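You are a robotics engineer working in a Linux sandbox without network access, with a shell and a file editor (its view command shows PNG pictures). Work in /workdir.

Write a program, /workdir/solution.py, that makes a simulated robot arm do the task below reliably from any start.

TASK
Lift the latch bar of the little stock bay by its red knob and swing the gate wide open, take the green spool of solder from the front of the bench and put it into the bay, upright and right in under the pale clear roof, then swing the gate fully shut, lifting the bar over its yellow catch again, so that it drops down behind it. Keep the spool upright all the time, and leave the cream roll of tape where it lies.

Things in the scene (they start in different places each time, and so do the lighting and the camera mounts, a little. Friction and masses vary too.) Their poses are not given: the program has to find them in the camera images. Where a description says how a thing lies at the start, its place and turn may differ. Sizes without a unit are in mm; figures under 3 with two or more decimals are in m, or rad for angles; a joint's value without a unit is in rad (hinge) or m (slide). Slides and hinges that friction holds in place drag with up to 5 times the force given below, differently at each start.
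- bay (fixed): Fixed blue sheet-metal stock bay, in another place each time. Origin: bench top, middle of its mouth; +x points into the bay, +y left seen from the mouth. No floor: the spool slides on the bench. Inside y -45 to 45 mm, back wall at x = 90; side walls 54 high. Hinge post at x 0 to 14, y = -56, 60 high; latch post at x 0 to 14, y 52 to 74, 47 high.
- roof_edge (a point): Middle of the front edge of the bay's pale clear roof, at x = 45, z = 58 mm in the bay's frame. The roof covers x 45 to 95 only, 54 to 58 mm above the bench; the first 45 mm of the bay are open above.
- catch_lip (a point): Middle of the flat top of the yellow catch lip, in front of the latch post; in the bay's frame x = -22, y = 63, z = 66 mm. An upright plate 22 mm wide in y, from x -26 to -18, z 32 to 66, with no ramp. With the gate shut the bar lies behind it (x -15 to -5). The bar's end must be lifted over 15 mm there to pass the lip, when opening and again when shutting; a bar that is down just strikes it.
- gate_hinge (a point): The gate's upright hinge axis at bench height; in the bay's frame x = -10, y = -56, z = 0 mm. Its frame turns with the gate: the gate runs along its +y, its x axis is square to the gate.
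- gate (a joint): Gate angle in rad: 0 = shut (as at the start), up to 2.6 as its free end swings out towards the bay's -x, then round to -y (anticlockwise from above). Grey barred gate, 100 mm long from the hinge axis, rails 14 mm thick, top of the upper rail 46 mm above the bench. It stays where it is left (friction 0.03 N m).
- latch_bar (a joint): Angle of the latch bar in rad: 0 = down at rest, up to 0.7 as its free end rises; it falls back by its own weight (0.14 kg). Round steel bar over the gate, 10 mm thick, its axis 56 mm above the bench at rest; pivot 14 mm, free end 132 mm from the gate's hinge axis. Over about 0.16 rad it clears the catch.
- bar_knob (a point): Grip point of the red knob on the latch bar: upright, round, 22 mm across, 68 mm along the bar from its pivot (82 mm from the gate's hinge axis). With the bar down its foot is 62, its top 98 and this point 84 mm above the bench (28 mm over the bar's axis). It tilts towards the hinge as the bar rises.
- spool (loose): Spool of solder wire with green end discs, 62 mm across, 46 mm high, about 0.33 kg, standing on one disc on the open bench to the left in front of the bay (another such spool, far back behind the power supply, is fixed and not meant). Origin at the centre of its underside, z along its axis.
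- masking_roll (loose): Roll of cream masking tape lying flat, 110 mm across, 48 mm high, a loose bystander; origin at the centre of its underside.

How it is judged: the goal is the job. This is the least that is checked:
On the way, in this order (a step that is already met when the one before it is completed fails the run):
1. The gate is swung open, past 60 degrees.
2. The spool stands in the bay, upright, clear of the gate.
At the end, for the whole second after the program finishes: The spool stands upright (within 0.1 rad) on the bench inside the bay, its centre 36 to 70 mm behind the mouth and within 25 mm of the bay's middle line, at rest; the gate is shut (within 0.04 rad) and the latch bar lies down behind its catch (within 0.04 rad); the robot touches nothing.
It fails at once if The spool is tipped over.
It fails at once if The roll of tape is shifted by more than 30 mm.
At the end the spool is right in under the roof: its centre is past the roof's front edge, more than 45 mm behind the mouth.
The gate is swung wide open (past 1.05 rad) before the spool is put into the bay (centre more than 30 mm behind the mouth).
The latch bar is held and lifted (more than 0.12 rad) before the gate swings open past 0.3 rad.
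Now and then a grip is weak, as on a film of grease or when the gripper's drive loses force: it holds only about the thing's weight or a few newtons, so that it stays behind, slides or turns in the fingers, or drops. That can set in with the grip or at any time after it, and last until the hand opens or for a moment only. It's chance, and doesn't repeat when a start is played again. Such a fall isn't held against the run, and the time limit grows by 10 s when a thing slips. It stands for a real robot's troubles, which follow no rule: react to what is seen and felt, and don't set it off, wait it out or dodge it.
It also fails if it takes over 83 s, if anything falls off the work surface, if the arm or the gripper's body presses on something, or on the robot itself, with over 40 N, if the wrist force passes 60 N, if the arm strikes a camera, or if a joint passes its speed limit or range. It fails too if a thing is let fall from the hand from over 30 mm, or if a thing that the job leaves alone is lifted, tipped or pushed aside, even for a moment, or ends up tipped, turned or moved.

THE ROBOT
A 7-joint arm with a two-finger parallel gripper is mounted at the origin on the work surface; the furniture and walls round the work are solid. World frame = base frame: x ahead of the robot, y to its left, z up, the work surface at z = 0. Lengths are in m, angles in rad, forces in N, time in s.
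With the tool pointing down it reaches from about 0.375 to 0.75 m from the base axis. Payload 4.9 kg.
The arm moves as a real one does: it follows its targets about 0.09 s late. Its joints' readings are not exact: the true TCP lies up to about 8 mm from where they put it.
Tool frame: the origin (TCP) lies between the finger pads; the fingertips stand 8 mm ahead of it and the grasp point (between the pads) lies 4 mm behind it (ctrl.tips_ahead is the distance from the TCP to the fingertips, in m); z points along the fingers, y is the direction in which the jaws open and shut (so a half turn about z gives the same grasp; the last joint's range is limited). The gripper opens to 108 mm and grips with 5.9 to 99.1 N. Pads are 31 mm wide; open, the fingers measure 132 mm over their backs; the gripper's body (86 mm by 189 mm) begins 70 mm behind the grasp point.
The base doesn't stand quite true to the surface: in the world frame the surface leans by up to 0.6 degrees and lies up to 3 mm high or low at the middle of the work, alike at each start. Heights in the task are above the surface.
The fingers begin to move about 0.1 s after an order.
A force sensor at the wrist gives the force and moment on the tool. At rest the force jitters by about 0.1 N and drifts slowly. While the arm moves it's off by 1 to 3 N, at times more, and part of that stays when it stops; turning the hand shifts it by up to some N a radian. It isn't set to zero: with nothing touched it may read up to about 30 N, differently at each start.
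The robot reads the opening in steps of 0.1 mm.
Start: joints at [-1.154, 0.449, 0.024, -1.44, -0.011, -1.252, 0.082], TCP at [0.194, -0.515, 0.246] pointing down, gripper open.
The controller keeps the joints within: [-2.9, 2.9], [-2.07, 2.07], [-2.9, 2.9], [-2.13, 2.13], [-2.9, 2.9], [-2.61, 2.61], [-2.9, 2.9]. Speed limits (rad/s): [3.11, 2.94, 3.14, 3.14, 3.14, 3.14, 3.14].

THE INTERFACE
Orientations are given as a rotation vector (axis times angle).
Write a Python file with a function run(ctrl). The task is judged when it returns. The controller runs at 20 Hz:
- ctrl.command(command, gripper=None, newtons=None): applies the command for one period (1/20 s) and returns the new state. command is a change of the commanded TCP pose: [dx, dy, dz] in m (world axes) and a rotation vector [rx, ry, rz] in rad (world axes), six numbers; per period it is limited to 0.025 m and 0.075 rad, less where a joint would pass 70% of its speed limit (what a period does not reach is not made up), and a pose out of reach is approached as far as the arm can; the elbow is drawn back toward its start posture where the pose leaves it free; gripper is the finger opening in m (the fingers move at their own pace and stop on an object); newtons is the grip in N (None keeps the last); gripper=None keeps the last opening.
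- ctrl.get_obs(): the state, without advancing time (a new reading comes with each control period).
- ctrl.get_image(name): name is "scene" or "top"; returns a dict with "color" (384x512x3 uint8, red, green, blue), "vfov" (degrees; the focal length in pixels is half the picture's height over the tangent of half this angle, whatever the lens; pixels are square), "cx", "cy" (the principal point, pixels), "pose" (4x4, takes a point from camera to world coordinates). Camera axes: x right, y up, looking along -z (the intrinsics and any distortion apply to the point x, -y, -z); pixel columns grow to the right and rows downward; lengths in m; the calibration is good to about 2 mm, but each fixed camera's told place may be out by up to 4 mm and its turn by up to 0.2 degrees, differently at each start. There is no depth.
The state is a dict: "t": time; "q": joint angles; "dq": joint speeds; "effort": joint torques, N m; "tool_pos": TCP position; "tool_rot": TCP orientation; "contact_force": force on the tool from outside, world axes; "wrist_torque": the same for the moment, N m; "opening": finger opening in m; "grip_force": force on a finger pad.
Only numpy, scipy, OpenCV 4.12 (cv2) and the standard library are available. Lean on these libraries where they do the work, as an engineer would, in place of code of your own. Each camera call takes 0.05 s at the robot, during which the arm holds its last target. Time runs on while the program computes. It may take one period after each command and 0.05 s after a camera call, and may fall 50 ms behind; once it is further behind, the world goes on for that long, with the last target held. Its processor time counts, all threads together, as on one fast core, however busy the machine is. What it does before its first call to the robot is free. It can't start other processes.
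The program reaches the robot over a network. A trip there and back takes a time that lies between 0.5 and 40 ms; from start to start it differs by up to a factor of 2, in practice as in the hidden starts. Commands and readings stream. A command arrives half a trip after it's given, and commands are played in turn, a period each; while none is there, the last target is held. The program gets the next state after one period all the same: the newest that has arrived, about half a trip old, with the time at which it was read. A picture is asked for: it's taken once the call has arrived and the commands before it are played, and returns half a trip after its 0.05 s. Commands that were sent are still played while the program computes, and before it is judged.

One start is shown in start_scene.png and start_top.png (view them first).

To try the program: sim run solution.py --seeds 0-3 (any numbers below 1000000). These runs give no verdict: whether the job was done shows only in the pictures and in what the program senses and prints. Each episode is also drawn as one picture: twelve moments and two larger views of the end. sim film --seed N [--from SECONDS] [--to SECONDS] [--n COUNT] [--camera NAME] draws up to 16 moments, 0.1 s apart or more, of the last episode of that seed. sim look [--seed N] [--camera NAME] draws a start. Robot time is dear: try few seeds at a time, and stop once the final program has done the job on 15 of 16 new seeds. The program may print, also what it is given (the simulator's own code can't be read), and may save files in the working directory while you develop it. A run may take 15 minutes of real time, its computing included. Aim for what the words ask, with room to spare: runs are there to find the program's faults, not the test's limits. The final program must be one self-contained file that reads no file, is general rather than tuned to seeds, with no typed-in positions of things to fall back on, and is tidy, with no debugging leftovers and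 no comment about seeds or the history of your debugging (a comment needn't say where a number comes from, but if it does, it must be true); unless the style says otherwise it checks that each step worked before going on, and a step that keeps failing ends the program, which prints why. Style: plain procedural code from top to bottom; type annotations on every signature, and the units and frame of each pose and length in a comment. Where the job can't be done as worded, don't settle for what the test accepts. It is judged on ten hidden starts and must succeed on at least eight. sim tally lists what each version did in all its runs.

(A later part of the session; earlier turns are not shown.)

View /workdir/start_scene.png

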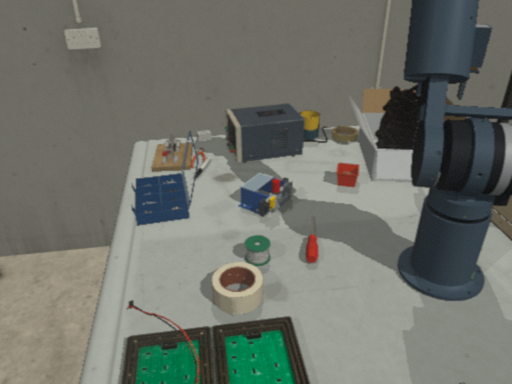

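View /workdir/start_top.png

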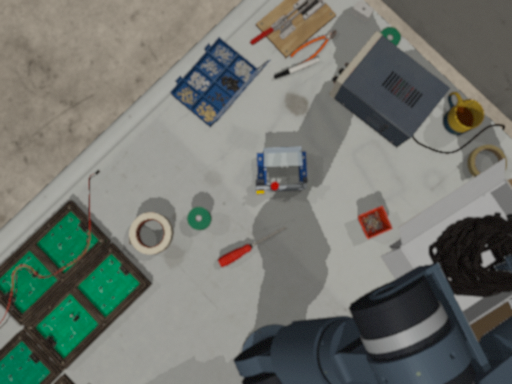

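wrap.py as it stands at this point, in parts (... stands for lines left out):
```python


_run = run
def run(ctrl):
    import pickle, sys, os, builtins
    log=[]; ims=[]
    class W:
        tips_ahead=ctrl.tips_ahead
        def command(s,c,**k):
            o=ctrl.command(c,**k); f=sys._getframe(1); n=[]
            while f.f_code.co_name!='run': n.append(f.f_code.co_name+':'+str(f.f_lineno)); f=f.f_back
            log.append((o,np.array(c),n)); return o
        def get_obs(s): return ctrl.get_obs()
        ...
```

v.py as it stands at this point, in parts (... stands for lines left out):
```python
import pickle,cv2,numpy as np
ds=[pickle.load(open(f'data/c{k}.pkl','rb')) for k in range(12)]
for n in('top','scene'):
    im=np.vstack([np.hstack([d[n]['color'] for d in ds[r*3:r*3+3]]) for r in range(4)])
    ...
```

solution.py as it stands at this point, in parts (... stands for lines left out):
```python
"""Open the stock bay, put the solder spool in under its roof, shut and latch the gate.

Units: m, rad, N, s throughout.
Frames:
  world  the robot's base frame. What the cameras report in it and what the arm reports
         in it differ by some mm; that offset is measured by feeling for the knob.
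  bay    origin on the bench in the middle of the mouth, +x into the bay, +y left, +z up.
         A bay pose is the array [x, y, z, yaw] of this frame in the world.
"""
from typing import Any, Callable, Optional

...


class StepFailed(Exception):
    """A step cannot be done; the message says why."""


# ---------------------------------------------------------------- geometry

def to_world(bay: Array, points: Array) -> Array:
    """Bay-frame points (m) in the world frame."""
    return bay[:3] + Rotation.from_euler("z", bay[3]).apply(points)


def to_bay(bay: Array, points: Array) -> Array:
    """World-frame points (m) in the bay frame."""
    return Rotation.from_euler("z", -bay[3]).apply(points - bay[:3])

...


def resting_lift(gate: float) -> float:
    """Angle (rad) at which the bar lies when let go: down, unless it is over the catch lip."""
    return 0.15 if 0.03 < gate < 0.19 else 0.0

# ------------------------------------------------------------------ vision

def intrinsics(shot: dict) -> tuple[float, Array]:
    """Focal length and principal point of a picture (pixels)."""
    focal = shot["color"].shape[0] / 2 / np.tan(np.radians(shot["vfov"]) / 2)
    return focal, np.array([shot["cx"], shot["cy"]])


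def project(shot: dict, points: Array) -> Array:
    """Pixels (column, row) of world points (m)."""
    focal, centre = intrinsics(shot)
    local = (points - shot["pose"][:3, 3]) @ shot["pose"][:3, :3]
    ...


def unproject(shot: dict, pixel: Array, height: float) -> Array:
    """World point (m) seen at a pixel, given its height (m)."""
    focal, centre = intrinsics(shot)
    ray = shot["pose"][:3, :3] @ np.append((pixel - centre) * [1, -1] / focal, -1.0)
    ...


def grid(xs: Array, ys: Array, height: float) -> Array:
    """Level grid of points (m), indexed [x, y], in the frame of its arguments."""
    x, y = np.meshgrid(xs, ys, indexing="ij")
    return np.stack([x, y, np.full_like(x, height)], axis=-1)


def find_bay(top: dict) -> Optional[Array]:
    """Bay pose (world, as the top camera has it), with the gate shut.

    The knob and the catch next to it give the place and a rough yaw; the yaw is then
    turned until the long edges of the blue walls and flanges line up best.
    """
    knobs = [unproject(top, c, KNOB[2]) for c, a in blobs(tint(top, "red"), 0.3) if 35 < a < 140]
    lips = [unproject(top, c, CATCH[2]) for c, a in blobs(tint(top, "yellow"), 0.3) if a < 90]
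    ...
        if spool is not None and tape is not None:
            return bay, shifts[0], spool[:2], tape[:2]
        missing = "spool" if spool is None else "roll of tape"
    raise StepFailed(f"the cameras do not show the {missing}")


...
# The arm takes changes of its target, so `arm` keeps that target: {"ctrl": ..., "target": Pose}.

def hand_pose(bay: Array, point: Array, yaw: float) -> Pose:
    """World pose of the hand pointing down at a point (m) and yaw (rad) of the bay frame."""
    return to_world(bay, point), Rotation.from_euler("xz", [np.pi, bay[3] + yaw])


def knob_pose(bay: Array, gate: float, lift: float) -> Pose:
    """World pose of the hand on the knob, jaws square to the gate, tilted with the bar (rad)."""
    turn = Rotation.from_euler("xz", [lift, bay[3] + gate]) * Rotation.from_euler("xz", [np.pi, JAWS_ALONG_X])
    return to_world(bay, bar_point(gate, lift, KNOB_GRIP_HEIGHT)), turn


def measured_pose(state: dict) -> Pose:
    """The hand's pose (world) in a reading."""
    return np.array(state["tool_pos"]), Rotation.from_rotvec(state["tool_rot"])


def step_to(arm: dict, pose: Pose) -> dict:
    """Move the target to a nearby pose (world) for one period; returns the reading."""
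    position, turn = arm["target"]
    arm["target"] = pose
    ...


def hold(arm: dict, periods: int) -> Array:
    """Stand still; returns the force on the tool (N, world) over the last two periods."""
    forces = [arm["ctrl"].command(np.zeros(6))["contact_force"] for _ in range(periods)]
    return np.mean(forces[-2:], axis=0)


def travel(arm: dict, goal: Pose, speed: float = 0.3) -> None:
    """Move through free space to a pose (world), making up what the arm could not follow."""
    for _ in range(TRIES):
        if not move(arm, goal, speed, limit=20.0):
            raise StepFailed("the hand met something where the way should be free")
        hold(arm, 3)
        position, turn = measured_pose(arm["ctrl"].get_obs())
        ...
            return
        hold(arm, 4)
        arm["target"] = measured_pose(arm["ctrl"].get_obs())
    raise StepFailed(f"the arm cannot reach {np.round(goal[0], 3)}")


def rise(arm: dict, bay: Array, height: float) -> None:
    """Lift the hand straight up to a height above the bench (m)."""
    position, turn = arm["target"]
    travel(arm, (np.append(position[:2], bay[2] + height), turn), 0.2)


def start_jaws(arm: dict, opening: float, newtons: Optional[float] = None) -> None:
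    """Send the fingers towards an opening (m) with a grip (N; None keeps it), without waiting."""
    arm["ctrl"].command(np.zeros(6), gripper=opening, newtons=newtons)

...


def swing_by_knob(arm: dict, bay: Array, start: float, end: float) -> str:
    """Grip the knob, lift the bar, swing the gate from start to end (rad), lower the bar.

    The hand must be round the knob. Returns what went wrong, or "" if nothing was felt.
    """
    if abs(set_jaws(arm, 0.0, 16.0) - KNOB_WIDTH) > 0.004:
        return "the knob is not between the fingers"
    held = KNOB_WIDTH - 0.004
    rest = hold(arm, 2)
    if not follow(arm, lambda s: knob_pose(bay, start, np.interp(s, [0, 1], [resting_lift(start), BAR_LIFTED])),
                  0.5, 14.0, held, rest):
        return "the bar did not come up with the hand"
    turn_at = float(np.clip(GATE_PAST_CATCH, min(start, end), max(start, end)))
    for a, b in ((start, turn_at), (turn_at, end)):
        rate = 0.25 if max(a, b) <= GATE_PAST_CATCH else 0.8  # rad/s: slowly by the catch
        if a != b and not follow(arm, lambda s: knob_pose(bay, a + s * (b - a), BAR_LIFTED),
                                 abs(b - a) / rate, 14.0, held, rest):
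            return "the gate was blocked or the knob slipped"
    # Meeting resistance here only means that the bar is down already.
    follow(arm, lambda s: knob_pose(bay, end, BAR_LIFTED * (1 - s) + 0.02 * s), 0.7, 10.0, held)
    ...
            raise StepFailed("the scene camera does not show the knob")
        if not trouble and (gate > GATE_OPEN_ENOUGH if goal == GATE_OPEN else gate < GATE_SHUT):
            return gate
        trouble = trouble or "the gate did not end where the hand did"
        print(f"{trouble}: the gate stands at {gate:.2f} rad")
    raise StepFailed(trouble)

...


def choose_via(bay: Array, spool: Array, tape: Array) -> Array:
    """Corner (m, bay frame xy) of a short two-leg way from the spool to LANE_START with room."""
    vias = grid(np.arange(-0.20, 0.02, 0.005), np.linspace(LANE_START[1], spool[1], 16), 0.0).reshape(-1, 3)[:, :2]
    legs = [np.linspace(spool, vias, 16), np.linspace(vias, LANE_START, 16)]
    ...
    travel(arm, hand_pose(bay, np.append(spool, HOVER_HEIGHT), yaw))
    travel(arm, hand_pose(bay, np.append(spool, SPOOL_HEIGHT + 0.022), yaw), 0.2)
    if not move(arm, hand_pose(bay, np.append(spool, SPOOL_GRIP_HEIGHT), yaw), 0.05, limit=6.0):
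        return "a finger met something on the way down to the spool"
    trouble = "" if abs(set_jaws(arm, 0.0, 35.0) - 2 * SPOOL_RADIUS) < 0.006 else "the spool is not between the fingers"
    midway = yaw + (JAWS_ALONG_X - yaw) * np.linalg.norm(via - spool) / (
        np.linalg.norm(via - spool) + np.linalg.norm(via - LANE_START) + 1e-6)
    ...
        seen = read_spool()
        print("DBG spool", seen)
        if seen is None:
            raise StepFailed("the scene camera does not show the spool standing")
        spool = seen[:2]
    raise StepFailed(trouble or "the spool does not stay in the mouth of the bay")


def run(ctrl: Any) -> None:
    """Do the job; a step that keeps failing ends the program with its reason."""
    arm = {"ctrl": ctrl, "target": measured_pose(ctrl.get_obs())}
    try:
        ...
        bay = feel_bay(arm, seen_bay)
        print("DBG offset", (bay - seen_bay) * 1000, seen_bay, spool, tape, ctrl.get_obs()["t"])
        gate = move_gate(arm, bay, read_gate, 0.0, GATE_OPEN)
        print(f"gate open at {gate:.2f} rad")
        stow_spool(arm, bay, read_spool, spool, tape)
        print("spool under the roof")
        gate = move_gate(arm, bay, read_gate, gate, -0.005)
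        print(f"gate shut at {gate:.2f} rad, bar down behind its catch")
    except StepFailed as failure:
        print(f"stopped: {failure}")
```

```bash
cd /workdir; cat > solution.py <<'E'
"""Open the stock bay, put the solder spool in under its roof, shut and latch the gate.

Units: m, rad, N and s throughout.
Frames:
  world  the robot's base frame. The cameras and the arm disagree about it by some mm,
         so the bay is seen first and then felt; the arm works from the felt pose.
  bay    origin on the bench in the middle of the mouth, +x into the bay, +y left, +z up.
         A bay pose is the array [x, y, z, yaw] of this frame in the world.
"""
from typing import Any, Callable, Optional

import cv2
import numpy as np
from scipy.spatial.transform import Rotation

Array = np.ndarray
Pose = tuple[Array, Rotation]  # TCP position (m) and orientation, world frame
Guard = Callable[[dict], bool]  # true for a reading at which a move must stop

# The bay (m, bay frame).
HINGE = np.array([-0.010, -0.056, 0.0])
KNOB = np.array([-0.010, 0.026, 0.080])  # middle of the knob, gate shut and bar down
CATCH = np.array([-0.022, 0.063, 0.066])  # middle of the lip's top
BACK_WALL = 0.090  # x
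# The latch bar and its knob (m).
PIVOT_OUT, PIVOT_UP = 0.014, 0.056  # pivot: from the hinge axis, above the bench
KNOB_ALONG = 0.068  # knob's axis from the pivot
KNOB_WIDTH, KNOB_TOP = 0.022, 0.098  # diameter; top above the bench
# The loose things (m).
SPOOL_RADIUS, SPOOL_HEIGHT = 0.031, 0.046
TAPE_RADIUS, TAPE_HEIGHT = 0.055, 0.048
# The hand and arm (m).
FINGER_THICKNESS, FINGER_WIDTH = 0.012, 0.031
SWEEP_RADIUS = 0.046  # of the spool with the fingers on it, about the spool's axis
MIN_REACH = 0.375  # from the base axis, tool pointing down

# Heights of the TCP above the bench (m).
TRAVEL_HEIGHT, HOVER_HEIGHT, OVER_SPOOL_HEIGHT = 0.20, 0.135, 0.068
KNOB_GRIP_HEIGHT, SPOOL_GRIP_HEIGHT, PUSH_HEIGHT = 0.080, 0.035, 0.022
CARRY_LIFT = 0.008  # m; so low that a spool that slips lands upright
# Places of the spool's axis (m, bay frame xy).
LANE_START = np.array([-0.060, 0.0])
SET_DOWN = np.array([-0.012, 0.0])  # the leading finger stays short of the roof
# Angles (rad).
GATE_OPEN, GATE_OPEN_ENOUGH = 1.9, 1.75
GATE_PRESSED_SHUT, GATE_LATCHED, GATE_PAST_CATCH = -0.015, 0.03, 0.28
BAR_LIFTED = 0.27
JAWS_ALONG_X = -np.pi / 2  # hand yaw in the bay frame, the hand's side housing to the left

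PERIOD = 0.05  # s
TRIES = 4


class StepFailed(Exception):
    """A step cannot be done; the message says why."""


# ---------------------------------------------------------------- geometry

def to_world(bay: Array, points: Array) -> Array:
    """Bay-frame points (m) in the world frame."""
    return bay[:3] + points @ Rotation.from_euler("z", bay[3]).as_matrix().T


def to_bay(bay: Array, points: Array) -> Array:
    """World-frame points (m) in the bay frame."""
    return (points - bay[:3]) @ Rotation.from_euler("z", bay[3]).as_matrix()


def grid(xs: Array, ys: Array, height: float) -> Array:
    """Level grid of points (m), indexed [x, y], in the frame of its arguments."""
    x, y = np.meshgrid(xs, ys, indexing="ij")
    return np.stack([x, y, np.full_like(x, height)], axis=-1)


def bar_point(gate: float, lift: float, height: float, along: float = KNOB_ALONG) -> Array:
    """Point fixed to the latch bar (m, bay frame) at these gate and bar angles (rad).

    With the bar down it lies `height` above the bench and `along` from the pivot (m).
    """
    on_bar = Rotation.from_euler("x", lift).apply([0.0, along, height - PIVOT_UP])
    return HINGE + Rotation.from_euler("z", gate).apply(on_bar + [0.0, PIVOT_OUT, PIVOT_UP])


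def resting_lift(gate: float) -> float:
    """Angle (rad) at which the bar lies when let go: down, unless it is over the catch lip."""
    return 0.15 if GATE_LATCHED < gate < 0.19 else 0.0


def hand_pose(bay: Array, point: Array, yaw: float = JAWS_ALONG_X) -> Pose:
    """World pose of the hand pointing down at a point (m) and yaw (rad) of the bay frame."""
    return to_world(bay, point), Rotation.from_euler("xz", [np.pi, bay[3] + yaw])


def knob_pose(bay: Array, gate: float, lift: float) -> Pose:
    """World pose of the hand on the knob, jaws square to the gate, tilted with the bar (rad)."""
    turn = Rotation.from_euler("xz", [lift, bay[3] + gate]) * Rotation.from_euler("xz", [np.pi, JAWS_ALONG_X])
    return to_world(bay, bar_point(gate, lift, KNOB_GRIP_HEIGHT)), turn


# ------------------------------------------------------------------ vision

def intrinsics(shot: dict) -> tuple[float, Array]:
    """Focal length and principal point of a picture (pixels)."""
    focal = shot["color"].shape[0] / 2 / np.tan(np.radians(shot["vfov"]) / 2)
    return focal, np.array([shot["cx"], shot["cy"]])


def project(shot: dict, points: Array) -> Array:
    """Pixels (column, row) of world points (m)."""
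    focal, centre = intrinsics(shot)
    local = (points - shot["pose"][:3, 3]) @ shot["pose"][:3, :3]
    return centre + focal * local[..., :2] * [-1, 1] / local[..., 2:]


def unproject(shot: dict, pixel: Array, height: float) -> Array:
    """World point (m) seen at a pixel, given its height (m)."""
    focal, centre = intrinsics(shot)
    ray = shot["pose"][:3, :3] @ np.append((pixel - centre) * [1, -1] / focal, -1.0)
    eye = shot["pose"][:3, 3]
    return eye + ray * (height - eye[2]) / ray[2]


def plan_view(shot: dict, image: Array, points: Array) -> Array:
    """An image laid out like this picture, sampled at a grid of world points (m)."""
    return cv2.remap(image, project(shot, points).astype(np.float32), None, cv2.INTER_LINEAR)


def tint(shot: dict, colour: str, least: float) -> Array:
    """Per pixel 0 to 1: 0 up to the `least` purity of this colour, 1 from twice that on.

    The light's strength and colour cast are divided out; most of the picture's middle is grey.
    """
    grey = np.median(shot["color"][96:288:4, 128:384:4], axis=(0, 1))
    r, g, b = cv2.split(shot["color"] * (grey.mean() / grey).astype(np.float32))
    excess = {"red": r - cv2.max(g, b), "green": g - cv2.max(r, b),
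              "blue": b - r, "yellow": cv2.min(r, g) - b}[colour]
    return np.clip(excess / (cv2.max(cv2.max(r, g), b) + 10) / least - 1, 0, 1)


def patches(strength: Array, least: int, most: int) -> list[Array]:
    """Centres (column, row) of the patches of a tint whose area (pixels) lies in this range."""
    count, labels, stats, _ = cv2.connectedComponentsWithStats((strength > 0.2).astype(np.uint8))
    centres = []
    for label in range(1, count):
        left, top, width, height, area = stats[label]
        if least <= area <= most:
            box = np.s_[top:top + height, left:left + width]
            moments = cv2.moments(strength[box] * (labels[box] == label))
            centres.append(np.array([moments["m10"], moments["m01"]]) / moments["m00"] + [left, top])
    return centres


def knob_pixels(shot: dict) -> list[Array]:
    """Centres (column, row) of the red patches of the knob's size."""
    return patches(tint(shot, "red", 0.09), 45, 220)


def ring_kernel(inner: float, outer: float, step: float) -> Array:
    """Filter that averages over a ring between two radii (m) in a plan view of this step (m)."""
    half = int(np.ceil(outer / step))
    radius = np.hypot(*np.mgrid[-half:half + 1, -half:half + 1]) * step
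    ring = ((radius >= inner) & (radius < outer)).astype(np.float32)
    return ring / ring.sum()


def find_bay(top: dict) -> Optional[Array]:
    """Bay pose (world, as the top camera has it), with the gate shut.

    The knob and the catch next to it give the place and a rough yaw; the yaw is then
    turned until the long edges of the blue walls and flanges line up best.
    """
    knobs = [unproject(top, pixel, KNOB[2]) for pixel in knob_pixels(top)]
    lips = [unproject(top, pixel, CATCH[2]) for pixel in patches(tint(top, "yellow", 0.13), 10, 110)]
    blue = tint(top, "blue", 0.16)
    walls = grid(np.arange(0.018, 0.080, 0.002), np.arange(-0.085, 0.085, 0.001), 0.0)

    def pose_at(knob: Array, yaw: float) -> Array:
        return np.append(knob - Rotation.from_euler("z", yaw).apply(KNOB), yaw)

    def edge_sharpness(bay: Array) -> float:
        return float(np.sum(np.diff(plan_view(top, blue, to_world(bay, walls)).mean(axis=0)) ** 2))

    span = complex(*(CATCH - KNOB)[:2])
    best, best_score = None, 0.1
    for knob in knobs:
        for lip in lips:
            seen = complex(*(lip - knob)[:2])
            if abs(abs(seen) - abs(span)) > 0.008:
                continue
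            yaws = np.angle(seen / span) + np.arange(-0.2, 0.2, 0.005)
            scores = np.array([edge_sharpness(pose_at(knob, yaw)) for yaw in yaws])
            if scores.max() > best_score:
                best_score = scores.max()
                best = pose_at(knob, np.average(yaws, weights=np.maximum(scores - 0.8 * best_score, 0)))
    return best


def find_spool(shot: dict, bay: Array) -> Optional[Array]:
    """The standing spool (m, bay frame xy): a green disc of its size, near the bay's front."""
    step = 0.002
    area = grid(np.arange(-0.30, 0.12, step), np.arange(-0.12, 0.50, step), SPOOL_HEIGHT - 0.002)
    green = plan_view(shot, tint(shot, "green", 0.07), to_world(bay, area))
    match = (cv2.filter2D(green, -1, ring_kernel(0.010, SPOOL_RADIUS, step))
             - cv2.filter2D(green, -1, ring_kernel(SPOOL_RADIUS, SPOOL_RADIUS + 0.010, step)))
    if match.max() < 0.45:
        return None
    peak = area[np.unravel_index(match.argmax(), match.shape)]
    weight = np.maximum(match - 0.9 * match.max(), 0) * (np.linalg.norm(area - peak, axis=-1) < 0.01)
    return np.average(area.reshape(-1, 3), axis=0, weights=weight.ravel())[:2]


def find_tape(shots: list[dict], bay: Array) -> Optional[Array]:
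    """The roll of tape (m, bay frame xy): in every picture a light ring round a darker core."""
    step = 0.002
    area = grid(np.arange(-0.42, 0.06, step), np.arange(0.08, 0.56, step), TAPE_HEIGHT)
    matches = []
    for shot in shots:
        light = plan_view(shot, np.log(shot["color"][..., 1] + np.float32(10)), to_world(bay, area))
        matches.append(np.maximum(cv2.filter2D(light, -1, ring_kernel(0.041, 0.047, step))
                                  - cv2.filter2D(light, -1, ring_kernel(0.033, 0.039, step)), 0))
    match = np.prod(matches, axis=0) ** (1 / len(shots))
    return area[np.unravel_index(match.argmax(), match.shape)][:2] if match.max() > 0.1 else None


def find_gate(shot: dict, bay: Array) -> Optional[float]:
    """Gate angle (rad) that puts the knob, with the bar let go, on a red patch of the picture."""
    gates = np.arange(0.0, 2.6, 0.0125)
    knobs = np.array([bar_point(gate, resting_lift(gate), KNOB[2]) for gate in gates])
    expected = project(shot, to_world(bay, knobs))
    misses = [np.linalg.norm(expected - pixel, axis=1) for pixel in knob_pixels(shot)]
    if not misses or np.min(misses) > 2.5:
        return None
    return float(gates[np.min(misses, axis=0).argmin()])


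def shifted(shot: dict, shift: Array) -> dict:
    """The picture with its principal point moved by `shift` (pixels)."""
    return dict(shot, cx=shot["cx"] + shift[0], cy=shot["cy"] + shift[1])


def survey(ctrl: Any) -> tuple[Array, Optional[Array], Array, Array]:
    """Find everything from the start pose.

    Returns the bay pose (world), the shift (pixels) that makes the scene camera agree with
    the top one (None if it does not show the knob), and the spool and tape (m, bay frame xy).
    """
    missing = "bay"
    for _ in range(TRIES):
        top, scene = ctrl.get_image("top"), ctrl.get_image("scene")
        bay = find_bay(top)
        if bay is None:
            continue
        offsets = [pixel - project(scene, to_world(bay, KNOB)) for pixel in knob_pixels(scene)]
        shift = next((offset for offset in offsets if np.linalg.norm(offset) < 8), None)
        spool = find_spool(top, bay)
        tape = find_tape([top, scene if shift is None else shifted(scene, shift)], bay)
        if spool is not None and tape is not None:
            return bay, shift, spool, tape
        missing = "spool" if spool is None else "roll of tape"
    raise StepFailed(f"the cameras do not show the {missing}")


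# ------------------------------------------------------------------ motion
# The robot takes changes of its target, so `arm` keeps that target: {"ctrl": ..., "target": Pose}.

def measured_pose(state: dict) -> Pose:
    """The hand's pose (world) in a reading."""
    return np.array(state["tool_pos"]), Rotation.from_rotvec(state["tool_rot"])


def step_to(arm: dict, pose: Pose) -> dict:
    """Move the target to a nearby pose (world) for one period; returns the reading."""
    position, turn = arm["target"]
    arm["target"] = pose
    return arm["ctrl"].command(np.concatenate([pose[0] - position, (pose[1] * turn.inv()).as_rotvec()]))


def hold(arm: dict, periods: int = 3) -> Array:
    """Stand still; returns the force on the tool (N, world) over the last two periods."""
    forces = [arm["ctrl"].command(np.zeros(6))["contact_force"] for _ in range(periods)]
    return np.mean(forces[-2:], axis=0)


def force_guard(rest: Array, limit: float, min_opening: float = 0.0) -> Guard:
    """Stops at a force over `limit` (N) from `rest` (N, world), or jaws under `min_opening` (m)."""
    def tripped(state: dict) -> bool:
        return bool(np.linalg.norm(state["contact_force"] - rest) > limit or state["opening"] < min_opening)
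    return tripped


def follow(arm: dict, path: Callable[[float], Pose], seconds: float, guard: Guard) -> bool:
    """Run along path(0..1), taking `seconds` plus a ramp; False if the guard stopped it."""
    ramp = 5  # periods
    ticks = np.arange(int(np.ceil(seconds / PERIOD)) + ramp) + 0.5
    speed = np.minimum(np.minimum(ticks, ticks[::-1]), ramp)
    state = arm["ctrl"].get_obs()
    for fraction in np.cumsum(speed) / speed.sum():
        before, state = state, step_to(arm, path(fraction))
        if guard(state):
            step_to(arm, measured_pose(before))  # the arm is stiff: back to where all was well
            hold(arm)
            return False
    return True


def move(arm: dict, goal: Pose, speed: float, guard: Guard) -> bool:
    """Straight to a pose (world) at up to `speed` (m/s); False if the guard stopped it."""
    position, turn = arm["target"]
    way, angle = goal[0] - position, (goal[1] * turn.inv()).as_rotvec()
    seconds = max(np.linalg.norm(way) / speed, np.linalg.norm(angle) / 1.3)
    return follow(arm, lambda s: (position + s * way, Rotation.from_rotvec(s * angle) * turn), seconds, guard)


def travel(arm: dict, goal: Pose, speed: float = 0.3) -> None:
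    """Move through free space to a pose (world), making up what the arm could not follow."""
    for _ in range(TRIES):
        if not move(arm, goal, speed, force_guard(arm["ctrl"].get_obs()["contact_force"], 20.0)):
            raise StepFailed("the hand met something where the way should be free")
        for _ in range(4):
            hold(arm, 2)
            position, turn = measured_pose(arm["ctrl"].get_obs())
            if np.linalg.norm(position - goal[0]) < 0.003 and (turn * goal[1].inv()).magnitude() < 0.03:
                return
        arm["target"] = position, turn
    raise StepFailed(f"the arm cannot reach {np.round(goal[0], 3)}")


def rise(arm: dict, bay: Array, height: float) -> None:
    """Lift the hand straight up to a height above the bench (m)."""
    position, turn = arm["target"]
    travel(arm, (np.append(position[:2], bay[2] + height), turn), 0.2)


def start_jaws(arm: dict, opening: float, newtons: Optional[float] = None) -> None:
    """Send the fingers towards an opening (m) with a grip (N; None keeps it), without waiting."""
    arm["ctrl"].command(np.zeros(6), gripper=opening, newtons=newtons)


def set_jaws(arm: dict, opening: float, newtons: Optional[float] = None) -> float:
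    """As start_jaws, but waits, and returns the opening at which the fingers stop (m)."""
    start_jaws(arm, opening, newtons)
    seen = []
    for _ in range(60):
        seen.append(arm["ctrl"].command(np.zeros(6))["opening"])
        if abs(seen[-1] - opening) < 0.001 or (len(seen) >= 6 and np.ptp(seen[-3:]) < 0.0003):
            break
    return seen[-1]


# ----------------------------------------------------------- feeling the bay

def feel_bay(arm: dict, seen_bay: Array) -> Array:
    """The bay's pose as the arm has it (world), from three touches on the knob with shut fingers.

    Each touch presses the bar or the gate on to its stop, so the knob does not give way.
    """
    on_top = KNOB_TOP + arm["ctrl"].tips_ahead
    beside = KNOB_GRIP_HEIGHT + 0.004
    # TCP at contact and direction of the touch (bay frame), search range (m), speed (m/s).
    touches = [
        ([KNOB[0], KNOB[1], on_top], [0, 0, -1], 0.014, 0.009),
        ([KNOB[0] - KNOB_WIDTH / 2 - FINGER_THICKNESS, KNOB[1], beside], [1, 0, 0], 0.018, 0.02),
        ([KNOB[0], KNOB[1] - KNOB_WIDTH / 2 - FINGER_WIDTH / 2, beside], [0, 1, 0], 0.018, 0.02),
    ]
    bay = seen_bay.copy()
    start_jaws(arm, 0.0, 20.0)
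    travel(arm, hand_pose(bay, np.append(KNOB[:2], TRAVEL_HEIGHT)), 0.35)
    for contact, direction, reach, speed in touches:
        contact, direction = np.array(contact), np.array(direction)
        start = contact - reach * direction
        if start[2] < on_top:
            travel(arm, hand_pose(bay, np.append(start[:2], on_top + 0.008)), 0.15)
        travel(arm, hand_pose(bay, start), 0.12)
        if move(arm, hand_pose(bay, contact + reach * direction), speed, force_guard(hold(arm), 3.5)):
            raise StepFailed("the fingers did not find the knob where the camera shows it")
        miss = (to_bay(bay, arm["target"][0]) - contact) @ direction
        bay[:3] = to_world(bay, miss * direction)
        travel(arm, hand_pose(bay, np.append((contact - 0.012 * direction)[:2], on_top + 0.008)), 0.15)
    return bay


# ------------------------------------------------------------------ the gate

def swing_by_knob(arm: dict, bay: Array, start: float, end: float) -> str:
    """Grip the knob, lift the bar, swing the gate from start to end (rad), lower the bar.

    The open hand must be round the knob. Returns what went wrong, or "" if nothing was felt.
    """
    rest = hold(arm)
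    if abs(set_jaws(arm, 0.0, 16.0) - KNOB_WIDTH) > 0.004:
        return "the knob is not between the fingers"
    guard = force_guard(rest, 15.0, KNOB_WIDTH - 0.004)
    give = 0.0  # m; the hand yields along the line from the bar's pivot, where the knob cannot

    def yielding_pose(gate: float, lift: float) -> Pose:
        nonlocal give
        position, turn = knob_pose(bay, gate, lift)
        line = position - to_world(bay, bar_point(gate, lift, PIVOT_UP, 0.0))
        line /= np.linalg.norm(line)
        give = np.clip(give + 2e-5 * (arm["ctrl"].get_obs()["contact_force"] - rest) @ line, -0.004, 0.004)
        return position + give * line, turn

    def go(gates: tuple[float, float], lifts: tuple[float, float], seconds: float) -> bool:
        return follow(arm, lambda s: yielding_pose(np.interp(s, (0, 1), gates), np.interp(s, (0, 1), lifts)),
                      seconds, guard)

    if not go((start, start), (resting_lift(start), BAR_LIFTED), 0.7):
        return "the bar did not come up with the hand"
    by_catch = float(np.clip(GATE_PAST_CATCH, min(start, end), max(start, end)))
    for a, b in ((start, by_catch), (by_catch, end)):
        rate = 0.3 if max(a, b) <= GATE_PAST_CATCH else 0.8  # rad/s
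        if a != b and not go((a, b), (BAR_LIFTED, BAR_LIFTED), abs(b - a) / rate):
            return "the gate was blocked or the knob slipped"
    go((end, end), (BAR_LIFTED, 0.02), 0.8)  # stops early if the bar is down sooner
    return ""


def move_gate(arm: dict, bay: Array, observe: Callable, gate: float, goal: float) -> float:
    """Bring the gate from its angle to GATE_OPEN or GATE_PRESSED_SHUT; returns the angle seen (rad)."""
    trouble = ""
    for _ in range(TRIES):
        grip = knob_pose(bay, gate, resting_lift(gate))
        start_jaws(arm, 0.056)
        travel(arm, (np.append(grip[0][:2], bay[2] + HOVER_HEIGHT), grip[1]))
        set_jaws(arm, 0.056)
        if move(arm, grip, 0.06, force_guard(hold(arm, 2), 8.0)):
            trouble = swing_by_knob(arm, bay, gate, goal)
        else:
            trouble = "a finger met something on the way down to the knob"
        set_jaws(arm, 0.056)
        rise(arm, bay, HOVER_HEIGHT + 0.01)
        gate = observe(find_gate, "knob")
        if gate > GATE_OPEN_ENOUGH if goal == GATE_OPEN else gate < GATE_LATCHED:
            return gate
        trouble = trouble or "the gate did not end where the hand did"
        print(f"{trouble}: the gate stands at {gate:.2f} rad")
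    raise StepFailed(trouble)


# ----------------------------------------------------------------- the spool

def clearance(points: Array, tape: Array) -> Array:
    """Distance (m) from points to the tape, the bay's sides or the open gate (m, bay frame xy)."""
    parts = [[x, CATCH[1]] for x in np.arange(CATCH[0], BACK_WALL, 0.02)]
    parts += [[x, HINGE[1]] for x in np.arange(HINGE[0], BACK_WALL, 0.02)]
    parts += [bar_point(GATE_OPEN, 0.0, PIVOT_UP, along)[:2] for along in np.arange(0.0, 0.13, 0.02)]
    to_parts = np.linalg.norm(points[..., None, :] - np.array(parts), axis=-1).min(axis=-1) - 0.012
    return np.minimum(to_parts, np.linalg.norm(points - tape, axis=-1) - TAPE_RADIUS)


def choose_grip_yaw(bay: Array, spool: Array, tape: Array, opening: float) -> float:
    """Hand yaw (rad, bay frame) that leaves fingers of this opening (m) room round the spool.

    Where there is a choice the jaws lie across the arm's reach, so that the hand's long
    body sticks out least towards the tall things further back on the bench.
    """
    corners = np.array([[x * FINGER_WIDTH / 2, y * (opening / 2 + FINGER_THICKNESS), 0.0]
                        for x in (-1, 0, 1) for y in (-1, 1)])
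    across = np.angle(complex(*to_world(bay, np.append(spool, 0.0))[:2])) - bay[3]
    yaws = np.arange(-1.9, 1.05, 0.05)
    room = np.array([clearance(spool + Rotation.from_euler("z", yaw).apply(corners)[:, :2], tape).min()
                     for yaw in yaws])
    return float(yaws[np.argmax(np.minimum(room, 0.020) - 0.008 * np.abs(yaws - across))])


def choose_via(bay: Array, spool: Array, tape: Array) -> Array:
    """Corner (m, bay frame xy) of a short two-leg way from the spool to LANE_START with room."""
    vias = grid(np.arange(-0.20, 0.02, 0.01), np.linspace(LANE_START[1], spool[1], 14), 0.0)[..., :2].reshape(-1, 2)
    base = to_bay(bay, np.zeros(3))[:2]
    cost = np.zeros(len(vias))
    for leg in (np.linspace(spool, vias, 16), np.linspace(vias, LANE_START, 16)):
        tight = np.maximum(SWEEP_RADIUS + 0.018 - clearance(leg, tape), 0)
        near = np.maximum(MIN_REACH + 0.015 - np.linalg.norm(leg - base, axis=-1), 0)
        penalty = np.mean((tight / 0.006) ** 2 + (near / 0.004) ** 2, axis=0)
        cost += np.linalg.norm(leg[-1] - leg[0], axis=-1) * (1 + penalty)
    return vias[cost.argmin()]


def weight_guard(loaded: Array, other: Guard) -> Guard:
    """Stops where `other` does, or once the spool's weight in `loaded` (N, world) has gone."""
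    relief = []

    def tripped(state: dict) -> bool:
        relief.append(state["contact_force"][2] - loaded[2])
        return other(state) or (len(relief) >= 5 and min(relief[-5:]) > 2.0)
    return tripped


def carry_spool(arm: dict, bay: Array, spool: Array, tape: Array, yaw: float) -> str:
    """Grip the spool and take it just above the bench to SET_DOWN.

    The open hand must be round the spool (m, bay frame xy) at this yaw (rad, bay frame).
    Returns what went wrong, or "" if nothing was felt.
    """
    def carrying(place: Array, turn: float) -> Pose:
        return hand_pose(bay, np.append(place, SPOOL_GRIP_HEIGHT + CARRY_LIFT), turn)

    via = choose_via(bay, spool, tape)
    empty = hold(arm, 4)
    if abs(set_jaws(arm, 0.0, 35.0) - 2 * SPOOL_RADIUS) > 0.006:
        return "the spool is not between the fingers"
    held = 2 * SPOOL_RADIUS - 0.006
    lifted = move(arm, carrying(spool, yaw), 0.04, force_guard(empty, 20.0, held))
    loaded = hold(arm, 5)
    if not lifted or empty[2] - loaded[2] < 1.3:
        return "the spool did not come up with the hand"
    guard = weight_guard(loaded, force_guard(loaded, 10.0, held))
    if not all(move(arm, carrying(place, yaw), 0.10, guard) for place in (via, LANE_START)):
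        return "the spool slipped or met something on the way"
    # Turning the hand shifts the force reading, so the weight is no guide here.
    if not (move(arm, carrying(LANE_START, JAWS_ALONG_X), 0.10, force_guard(hold(arm, 2), 15.0, held))
            and move(arm, carrying(SET_DOWN, JAWS_ALONG_X), 0.05, force_guard(hold(arm), 8.0, held))):
        return "the spool slipped or met something at the mouth"
    return ""


def fetch_spool(arm: dict, bay: Array, spool: Array, tape: Array) -> str:
    """Try to stand the spool (m, bay frame xy) in the mouth; ends with the hand clear above.

    Returns what went wrong, or "" if nothing was felt.
    """
    opening = 2 * SPOOL_RADIUS + 0.024
    yaw = choose_grip_yaw(bay, spool, tape, opening)
    start_jaws(arm, opening)
    travel(arm, hand_pose(bay, np.append(spool, HOVER_HEIGHT), yaw))
    travel(arm, hand_pose(bay, np.append(spool, OVER_SPOOL_HEIGHT), yaw), 0.15)
    if move(arm, hand_pose(bay, np.append(spool, SPOOL_GRIP_HEIGHT), yaw), 0.035, force_guard(hold(arm, 2), 6.0)):
        trouble = carry_spool(arm, bay, spool, tape, yaw)
        position, turn = arm["target"]
        down = np.append(position[:2], bay[2] + SPOOL_GRIP_HEIGHT - 0.005)
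        move(arm, (down, turn), 0.008, force_guard(hold(arm), 4.5))
        set_jaws(arm, 2 * SPOOL_RADIUS + 0.012)
    else:
        trouble = "a finger met something on the way down to the spool"
    rise(arm, bay, HOVER_HEIGHT)
    return trouble


def push_spool(arm: dict, bay: Array, spool: Array) -> float:
    """Push the spool (m, bay frame xy) to the back wall with the back of the leading finger.

    The jaws open for the last part, which keeps the hand's body back from whatever stands
    behind the bay. Returns how far behind the mouth the spool's centre was felt to stop (m).
    """
    behind = SPOOL_RADIUS + FINGER_THICKNESS  # m, from the spool's centre back to the shut hand's TCP
    depth, opening = BACK_WALL - SPOOL_RADIUS, 0.080

    def pushing_at(x: float, y: float, height: float = PUSH_HEIGHT) -> Pose:
        return hand_pose(bay, np.array([x - behind, y, height]))

    start_jaws(arm, 0.0, 7.0)
    travel(arm, pushing_at(spool[0] - 0.012, spool[1], OVER_SPOOL_HEIGHT), 0.15)
    set_jaws(arm, 0.0)
    if (move(arm, pushing_at(spool[0] - 0.012, spool[1]), 0.04, force_guard(hold(arm, 2), 6.0))
            and move(arm, pushing_at(depth - 0.008 - opening / 2, 0.0), 0.04, force_guard(hold(arm), 9.0))):
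        set_jaws(arm, opening)
        move(arm, pushing_at(depth + 0.010 - opening / 2, 0.0), 0.012, force_guard(hold(arm), 5.0))
    state = arm["ctrl"].get_obs()
    reached = to_bay(bay, state["tool_pos"])[0] + state["opening"] / 2 + behind
    position, turn = arm["target"]
    travel(arm, (to_world(bay, to_bay(bay, position) - [0.006, 0.0, 0.0]), turn), 0.05)
    rise(arm, bay, HOVER_HEIGHT)
    return float(reached)


def stow_spool(arm: dict, bay: Array, observe: Callable, spool: Array, tape: Array) -> float:
    """Stand the spool (m, bay frame xy) in the mouth and push it under the roof; returns its depth (m)."""
    trouble = ""
    for _ in range(TRIES + 2):
        if abs(spool[1]) > 0.016 or spool[0] < -0.035:
            trouble = fetch_spool(arm, bay, spool, tape)
        else:
            depth = push_spool(arm, bay, spool)
            if abs(depth - (BACK_WALL - SPOOL_RADIUS)) < 0.007:
                return depth
            trouble = f"the push ended with the spool's centre {depth * 1000:.0f} mm behind the mouth"
            if 0.015 < depth < BACK_WALL - SPOOL_RADIUS:  # partly under the roof, hidden from the cameras
                print(trouble)
                spool = np.array([depth, 0.0])
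                continue
        if trouble:
            print(trouble)
        spool = observe(find_spool, "spool standing")
    raise StepFailed(trouble or "the spool does not stay in the mouth of the bay")


# ------------------------------------------------------------------- the job

def run(ctrl: Any) -> None:
    """Do the job; a step that keeps failing ends the program with its reason."""
    start_pose = measured_pose(ctrl.get_obs())
    arm = {"ctrl": ctrl, "target": start_pose}
    try:
        seen_bay, shift, spool, tape = survey(ctrl)

        def observe(find: Callable, what: str) -> Any:
            """Find something with the scene camera, or else from the top with the arm out of the way."""
            found = None if shift is None else find(shifted(ctrl.get_image("scene"), shift), seen_bay)
            if found is None:
                rise(arm, seen_bay, TRAVEL_HEIGHT)
                here = arm["target"]
                travel(arm, start_pose, 0.35)
                found = find(ctrl.get_image("top"), seen_bay)
                if found is None:
                    raise StepFailed(f"neither camera shows the {what}")
                travel(arm, here, 0.35)
            return found

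        bay = feel_bay(arm, seen_bay)
        gate = move_gate(arm, bay, observe, 0.0, GATE_OPEN)
        print(f"gate open at {gate:.2f} rad")
        depth = stow_spool(arm, bay, observe, spool, tape)
        print(f"spool under the roof, {depth * 1000:.0f} mm behind the mouth")
        gate = move_gate(arm, bay, observe, gate, GATE_PRESSED_SHUT)
        print(f"gate shut at {gate:.2f} rad, bar down behind its catch")
    except StepFailed as failure:
        print(f"stopped: {failure}")
E
rm head.py vis.py mot.py pv.py; cat > mk.sh <<'E'
cat solution.py wrap.py > dev.py
E
python3 - <<'E'
s=open('/workdir/wrap.py').read()
s=s.replace("_run = run\n","""_run = run
def _spy(name,fmt):
    f=globals()[name]
    def g(*a,**k):
        r=f(*a,**k); print(' .',name,fmt(a,r)); return r
    globals()[name]=g
_spy('feel_bay',lambda a,r:((r-a[1])[:3]*1e3,a[1]))
_spy('find_spool',lambda a,r:None if r is None else r*1e3)
""").replace("while f.f_code.co_name!='run': n.append","while f.f_code.co_name!='run': n.append")
open('/workdir/wrap.py','w').write(s)
E
cat > t5.py <<'E'
import pickle,glob,time
from solution import *
np.set_printoptions(precision=1,suppress=True,linewidth=200)
def veil(s,a,V=135): return dict(s,color=np.clip(s['color']*(1-a)+a*V+np.random.randn(384,512,3),0,255).astype('u1'))
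T=[]
for k in range(len(glob.glob('data/*'))):
    d=pickle.load(open(f'data/c{k}.pkl','rb'))
    class C:
        def __init__(s,a): s.a=a
        def get_image(s,n): return veil(d[n],s.a) if s.a else d[n]
    t0=time.process_time(); bay,sh,s,t=survey(C(0)); t0=time.process_time()-t0
    t1=time.process_time(); y=choose_grip_yaw(bay,s,t,.086); via=choose_via(bay,s,t); t1=time.process_time()-t1
    path=np.vstack([np.linspace(s,via,50),np.linspace(via,LANE_START,50)])
    out=f"{k} {bay[:2]*1e3} {np.degrees(bay[3]):.1f} sh {sh} ds {(find_spool(shifted(d['scene'],sh),bay)-s)*1e3} g {find_gate(shifted(d['scene2'],sh),bay)} {find_gate(d['top2'],bay)} yaw {y:.2f} via {via*1e3} clr {clearance(path,t).min()*1e3-46:.0f} r {np.linalg.norm(path-to_bay(bay,np.zeros(3))[:2],axis=1).min()*1e3:.0f} t {t0:.2f} {t1:.2f}"
    for a in(.35,.5):
        try:
            b2,sh2,s2,t2=survey(C(a)); out+=f" | {np.linalg.norm((b2-bay)[:2])*1e3:.1f} {np.degrees(b2[3]-bay[3]):.1f} {np.linalg.norm(s2-s)*1e3:.0f} {np.linalg.norm(t2-t)*1e3:.0f} {None if sh2 is None else round(np.linalg.norm(sh2-sh),1)}"
        except StepFailed as e: out+=' | '+str(e)[-12:]
    print(out)
    g=grid(np.arange(.11,-.33,-.002),np.arange(.47,-.1,-.002),.047)
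    im=plan_view(d['top'],d['top']['color'],to_world(bay,g)).copy()
    px=lambda p:(int(round((470-p[1]*1e3)/2)),int(round((110-p[0]*1e3)/2)))
    cv2.circle(im,px(s),16,(255,0,0));cv2.circle(im,px(t),27,(255,0,0));cv2.rectangle(im,px([0,.045]),px([.09,-.045]),(255,0,0))
    cv2.polylines(im,[np.array([px(s),px(via),px(LANE_START)])],False,(0,0,255)); j=np.array([np.sin(y),-np.cos(y)])*.055; cv2.line(im,px(s+j),px(s-j),(255,255,0),2)
    T.append(im)
cv2.imwrite('o.png',np.vstack([np.hstack(T[r*6:r*6+6]) for r in range(6)])[:,:,::-1])
E
python3 t5.py
```

View /workdir/o.png

```text
0 [500.  -23.2] -7.6 sh [2.6 0.9] ds [-0.3  1.9] g 0.0 0.0 yaw 0.60 via [-100.    23.4] clr 11 r 404 t 0.10 0.02 | 0.6 1.0 6 7 0.2 | 0.7 1.3 236 7 0.3
1 [492.  -66.1] 8.0 sh [-0.7 -0.3] ds [ 1.5 -2.9] g 0.0 0.0 yaw 0.05 via [-100.    58.4] clr 8 r 385 t 0.08 0.02 | 0.3 0.3 388 2 0.1 | 0.5 -0.4 391 4 0.1
2 [561.3  32.5] -7.0 sh [0.9 2.5] ds [0.8 2.9] g 0.0 0.0 yaw 0.65 via [-100.    19.2] clr 11 r 469 t 0.07 0.02 | 2.0 4.4 20 27 0.3 | 5.1 10.8 259 67 0.3
3 [574.7 -44.8] 1.8 sh [-1.3 -0.7] ds [0.9 0.9] g 0.0 0.0 yaw 0.15 via [-130.    58.2] clr 11 r 443 t 0.07 0.01 | 0.1 -0.2 1 0 0.2 | 1.0 1.4 435 10 0.3
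4 [474.9 -10.2] -2.2 sh [-1.5 -1.2] ds [0.6 1.3] g 0.0 0.0 yaw 0.40 via [-90.  25.] clr 9 r 386 t 0.07 0.02 | 0.1 0.3 1 3 0.2 | 0.2 0.8 2 6 0.3
5 [506.  -19.3] -6.6 sh [-1.3 -1.4] ds [-0.5  2.5] g 0.0 0.0 yaw -0.10 via [-100.    21.2] clr 11 r 409 t 0.07 0.02 | 0.4 0.4 2 4 0.3 | 0.8 1.8 235 13 0.3
6 [633.3 -50.7] 0.1 sh [-0.7 -0.9] ds [3.8 0.6] g 0.0 0.0 yaw 0.10 via [-110.    35.5] clr 11 r 523 t 0.07 0.02 | 0.4 -0.3 0 0 0.1 | show the bay
7 [492.  10.] -4.3 sh [1.3 0.7] ds [-0.7  3.8] g 0.0 0.0 yaw 0.65 via [-110.    45.4] clr 11 r 391 t 0.07 0.02 | 1.2 2.2 11 311 0.1 | 1.5 2.7 234 2 0.4
8 [612.7 -39.2] 5.4 sh [1.8 0.5] ds [0.5 2.4] g 0.0 0.0 yaw 0.20 via [-110.    30.3] clr 11 r 501 t 0.07 0.02 | 0.7 0.9 3 7 0.0 | 0.8 1.4 5 12 0.1
9 [581.7 -78.6] 5.4 sh [-1.2 -1.6] ds [1.3 0.7] g 0.0 0.0 yaw 0.10 via [-90.   14.5] clr 11 r 462 t 0.08 0.02 | 0.3 0.1 1 3 0.2 | 0.5 -1.7 6 11 0.3
10 [555.5 -52.4] -7.2 sh [-0.7 -0. ] ds [2.8 1.8] g 0.0 0.0 yaw 0.15 via [-90.  18.] clr 11 r 468 t 0.08 0.02 | 0.8 0.9 4 7 0.3 | ow the spool
11 [589.1 -78.3] -4.7 sh [ 0.5 -0.5] ds [1.1 0.1] g 0.0 0.0 yaw 0.40 via [-90.   15.8] clr 11 r 452 t 0.10 0.02 | 1.2 2.0 8 14 0.1 | ow the spool
12 [528.4 -15.9] 6.8 sh [-0.2 -0.8] ds [ 2.9 -1.1] g 0.0 0.0 yaw -0.25 via [-130.    60.8] clr 11 r 393 t 0.07 0.02 | 0.8 1.6 3 8 0.2 | 0.7 -1.4 3 10 0.3
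13 [577.3 -30.9] -5.6 sh [ 1.2 -2. ] ds [-1.8  3.3] g 0.0 0.0 yaw 0.40 via [-80.  12.] clr 11 r 451 t 0.08 0.02 | 1.7 3.9 14 28 2.0 | 0.9 2.0 7 14 3.0
14 [603.6 -26.8] -7.1 sh [2.2 0.4] ds [ 4.3 -0.4] g 0.0 0.0 yaw 0.35 via [-110.    41.5] clr 11 r 500 t 0.08 0.02 | 0.6 0.3 1 3 0.1 | show the bay
15 [519.9  -8.2] -2.6 sh [ 1.7 -0.5] ds [0.1 2.8] g 0.0 0.0 yaw 0.85 via [-90.   15.6] clr 11 r 428 t 0.07 0.02 | 1.3 2.2 8 12 0.1 | 0.7 0.6 287 3 0.1
16 [543.7  46.8] -1.8 sh [-2.1 -0.7] ds [2.1 0.3] g 0.0 0.0 yaw 0.40 via [-80.    9.5] clr 11 r 454 t 0.09 0.02 | 1.2 1.9 312 11 0.3 | show the bay
17 [547.3 -99. ] -6.3 sh [ 1.6 -0.5] ds [0.1 1. ] g 0.0 0.0 yaw 0.45 via [-100.    19.8] clr 11 r 454 t 0.07 0.02 | 1.0 1.6 7 12 0.1 | ow the spool
18 [614.3  -9.1] -6.5 sh [ 1.9 -0.1] ds [1.7 1.8] g 0.0 0.0 yaw 0.50 via [-90.   14.4] clr 11 r 523 t 0.07 0.01 | 2.0 3.3 12 21 0.2 | ow the spool
19 [519.2 -41. ] -1.4 sh [-1.7  1.2] ds [2.8 0.9] g 0.0 0.0 yaw 0.20 via [-100.    26.4] clr 11 r 420 t 0.08 0.02 | 0.7 1.0 2 7 0.2 | ow the spool
20 [582.3 -43.2] -0.2 sh [ 0.5 -0.5] ds [3.8 0.9] g 0.0 0.0 yaw 0.40 via [-110.    38.3] clr 11 r 472 t 0.08 0.02 | 1.3 2.8 12 19 0.1 | ow the spool
21 [621.9 -49.9] -6.4 sh [ 1.4 -1.2] ds [ 2.5 -0.6] g 0.0 0.0 yaw 0.35 via [-90.   13.2] clr 11 r 522 t 0.11 0.02 | 0.4 -0.2 1 3 0.1 | show the bay
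22 [536.9  11.6] 1.6 sh [0.8 1.7] ds [0.9 0.3] g 0.0 0.0 yaw 0.20 via [-90.   21.6] clr 11 r 439 t 0.08 0.02 | 1.1 2.6 5 14 0.3 | 1.5 3.8 368 21 0.6
23 [614.5 -28.8] -5.4 sh [0.8 0.7] ds [-0.  2.] g 0.0 0.0 yaw 0.50 via [-90.   15.9] clr 11 r 476 t 0.08 0.02 | 1.0 1.6 7 11 0.2 | ow the spool
24 [ 523.3 -126.9] -0.7 sh [-0.3 -1.4] ds [-0.6  1.7] g 0.0 0.0 yaw 0.15 via [-110.    44.4] clr 11 r 422 t 0.07 0.02 | 0.5 -0.0 0 2 0.1 | 0.6 -0.5 1 2 0.2
25 [619.7 -20.6] 4.3 sh [-1.4  1.5] ds [1.4 1.9] g 0.0 0.0 yaw 0.40 via [-100.    21.8] clr 11 r 511 t 0.08 0.02 | 1.2 1.7 9 12 0.2 | ow the spool
26 [460.3 -44.1] -1.5 sh [1.7 0.9] ds [2.2 0.6] g 0.0 0.0 yaw 0.40 via [-90.  80.] clr -0 r 374 t 0.07 0.02 | ow the spool | show the bay
27 [603.7  -8.4] -2.1 sh [-0.1  1.5] ds [2.8 0.7] g 0.0 0.0 yaw 0.20 via [-110.    41.4] clr 11 r 497 t 0.08 0.02 | 1.6 2.1 4 14 0.1 | ow the spool
28 [537.1 -87. ] -7.0 sh [1.1 1.2] ds [ 2.6 -0.1] g 0.0 0.0 yaw 0.45 via [-100.    35.5] clr 11 r 444 t 0.08 0.02 | 0.3 0.8 3 7 0.2 | 0.7 -1.6 6 11 0.3
29 [580.3 -12.6] 1.6 sh [-1.9 -0.5] ds [3.1 1.8] g 0.0 0.0 yaw 0.35 via [-110.    35.1] clr 11 r 470 t 0.10 0.02 | 0.3 -0.2 1 0 0.2 | ow the spool
30 [551.4 -10.2] -3.3 sh [-0.1 -2.3] ds [3.3 1.8] g 0.0 0.0 yaw 0.50 via [-100.    19.3] clr 11 r 453 t 0.08 0.02 | 1.4 2.2 9 2 0.1 | ow the spool
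31 [504.4 -32.3] -0.2 sh [ 1.3 -0.8] ds [ 0.5 -0.2] g 0.0 0.0 yaw 0.35 via [-110.   46.] clr 11 r 395 t 0.08 0.02 | 0.1 0.1 0 0 0.4 | 0.2 -0.2 1 0 0.7
32 [517.4 -13. ] -3.1 sh [ 2.4 -1.3] ds [1.1 0.6] g 0.0 0.0 yaw 0.40 via [-110.    44.8] clr 11 r 412 t 0.10 0.02 | 0.3 1.6 6 11 0.3 | 0.5 1.3 341 8 0.3
33 [623.8 -48.4] -2.2 sh [ 2.5 -0.5] ds [ 3.7 -0.5] g 0.0 0.0 yaw 0.10 via [-90.   19.8] clr 11 r 528 t 0.07 0.02 | 0.7 1.1 2 7 0.3 | ow the spool
34 [546.8 -35.6] 8.2 sh [ 1.3 -1.9] ds [ 1.2 -0. ] g 0.0 0.0 yaw 0.25 via [-120.    38.5] clr 11 r 423 t 0.09 0.02 | 0.7 -1.1 364 6 0.2 | show the bay
35 [582.9 -53.4] 2.4 sh [-2.8 -0.5] ds [ 1.1 -0.4] g 0.0 0.0 yaw -0.45 via [-130.    77.4] clr 11 r 450 t 0.09 0.02 | ow the spool | show the bay
```

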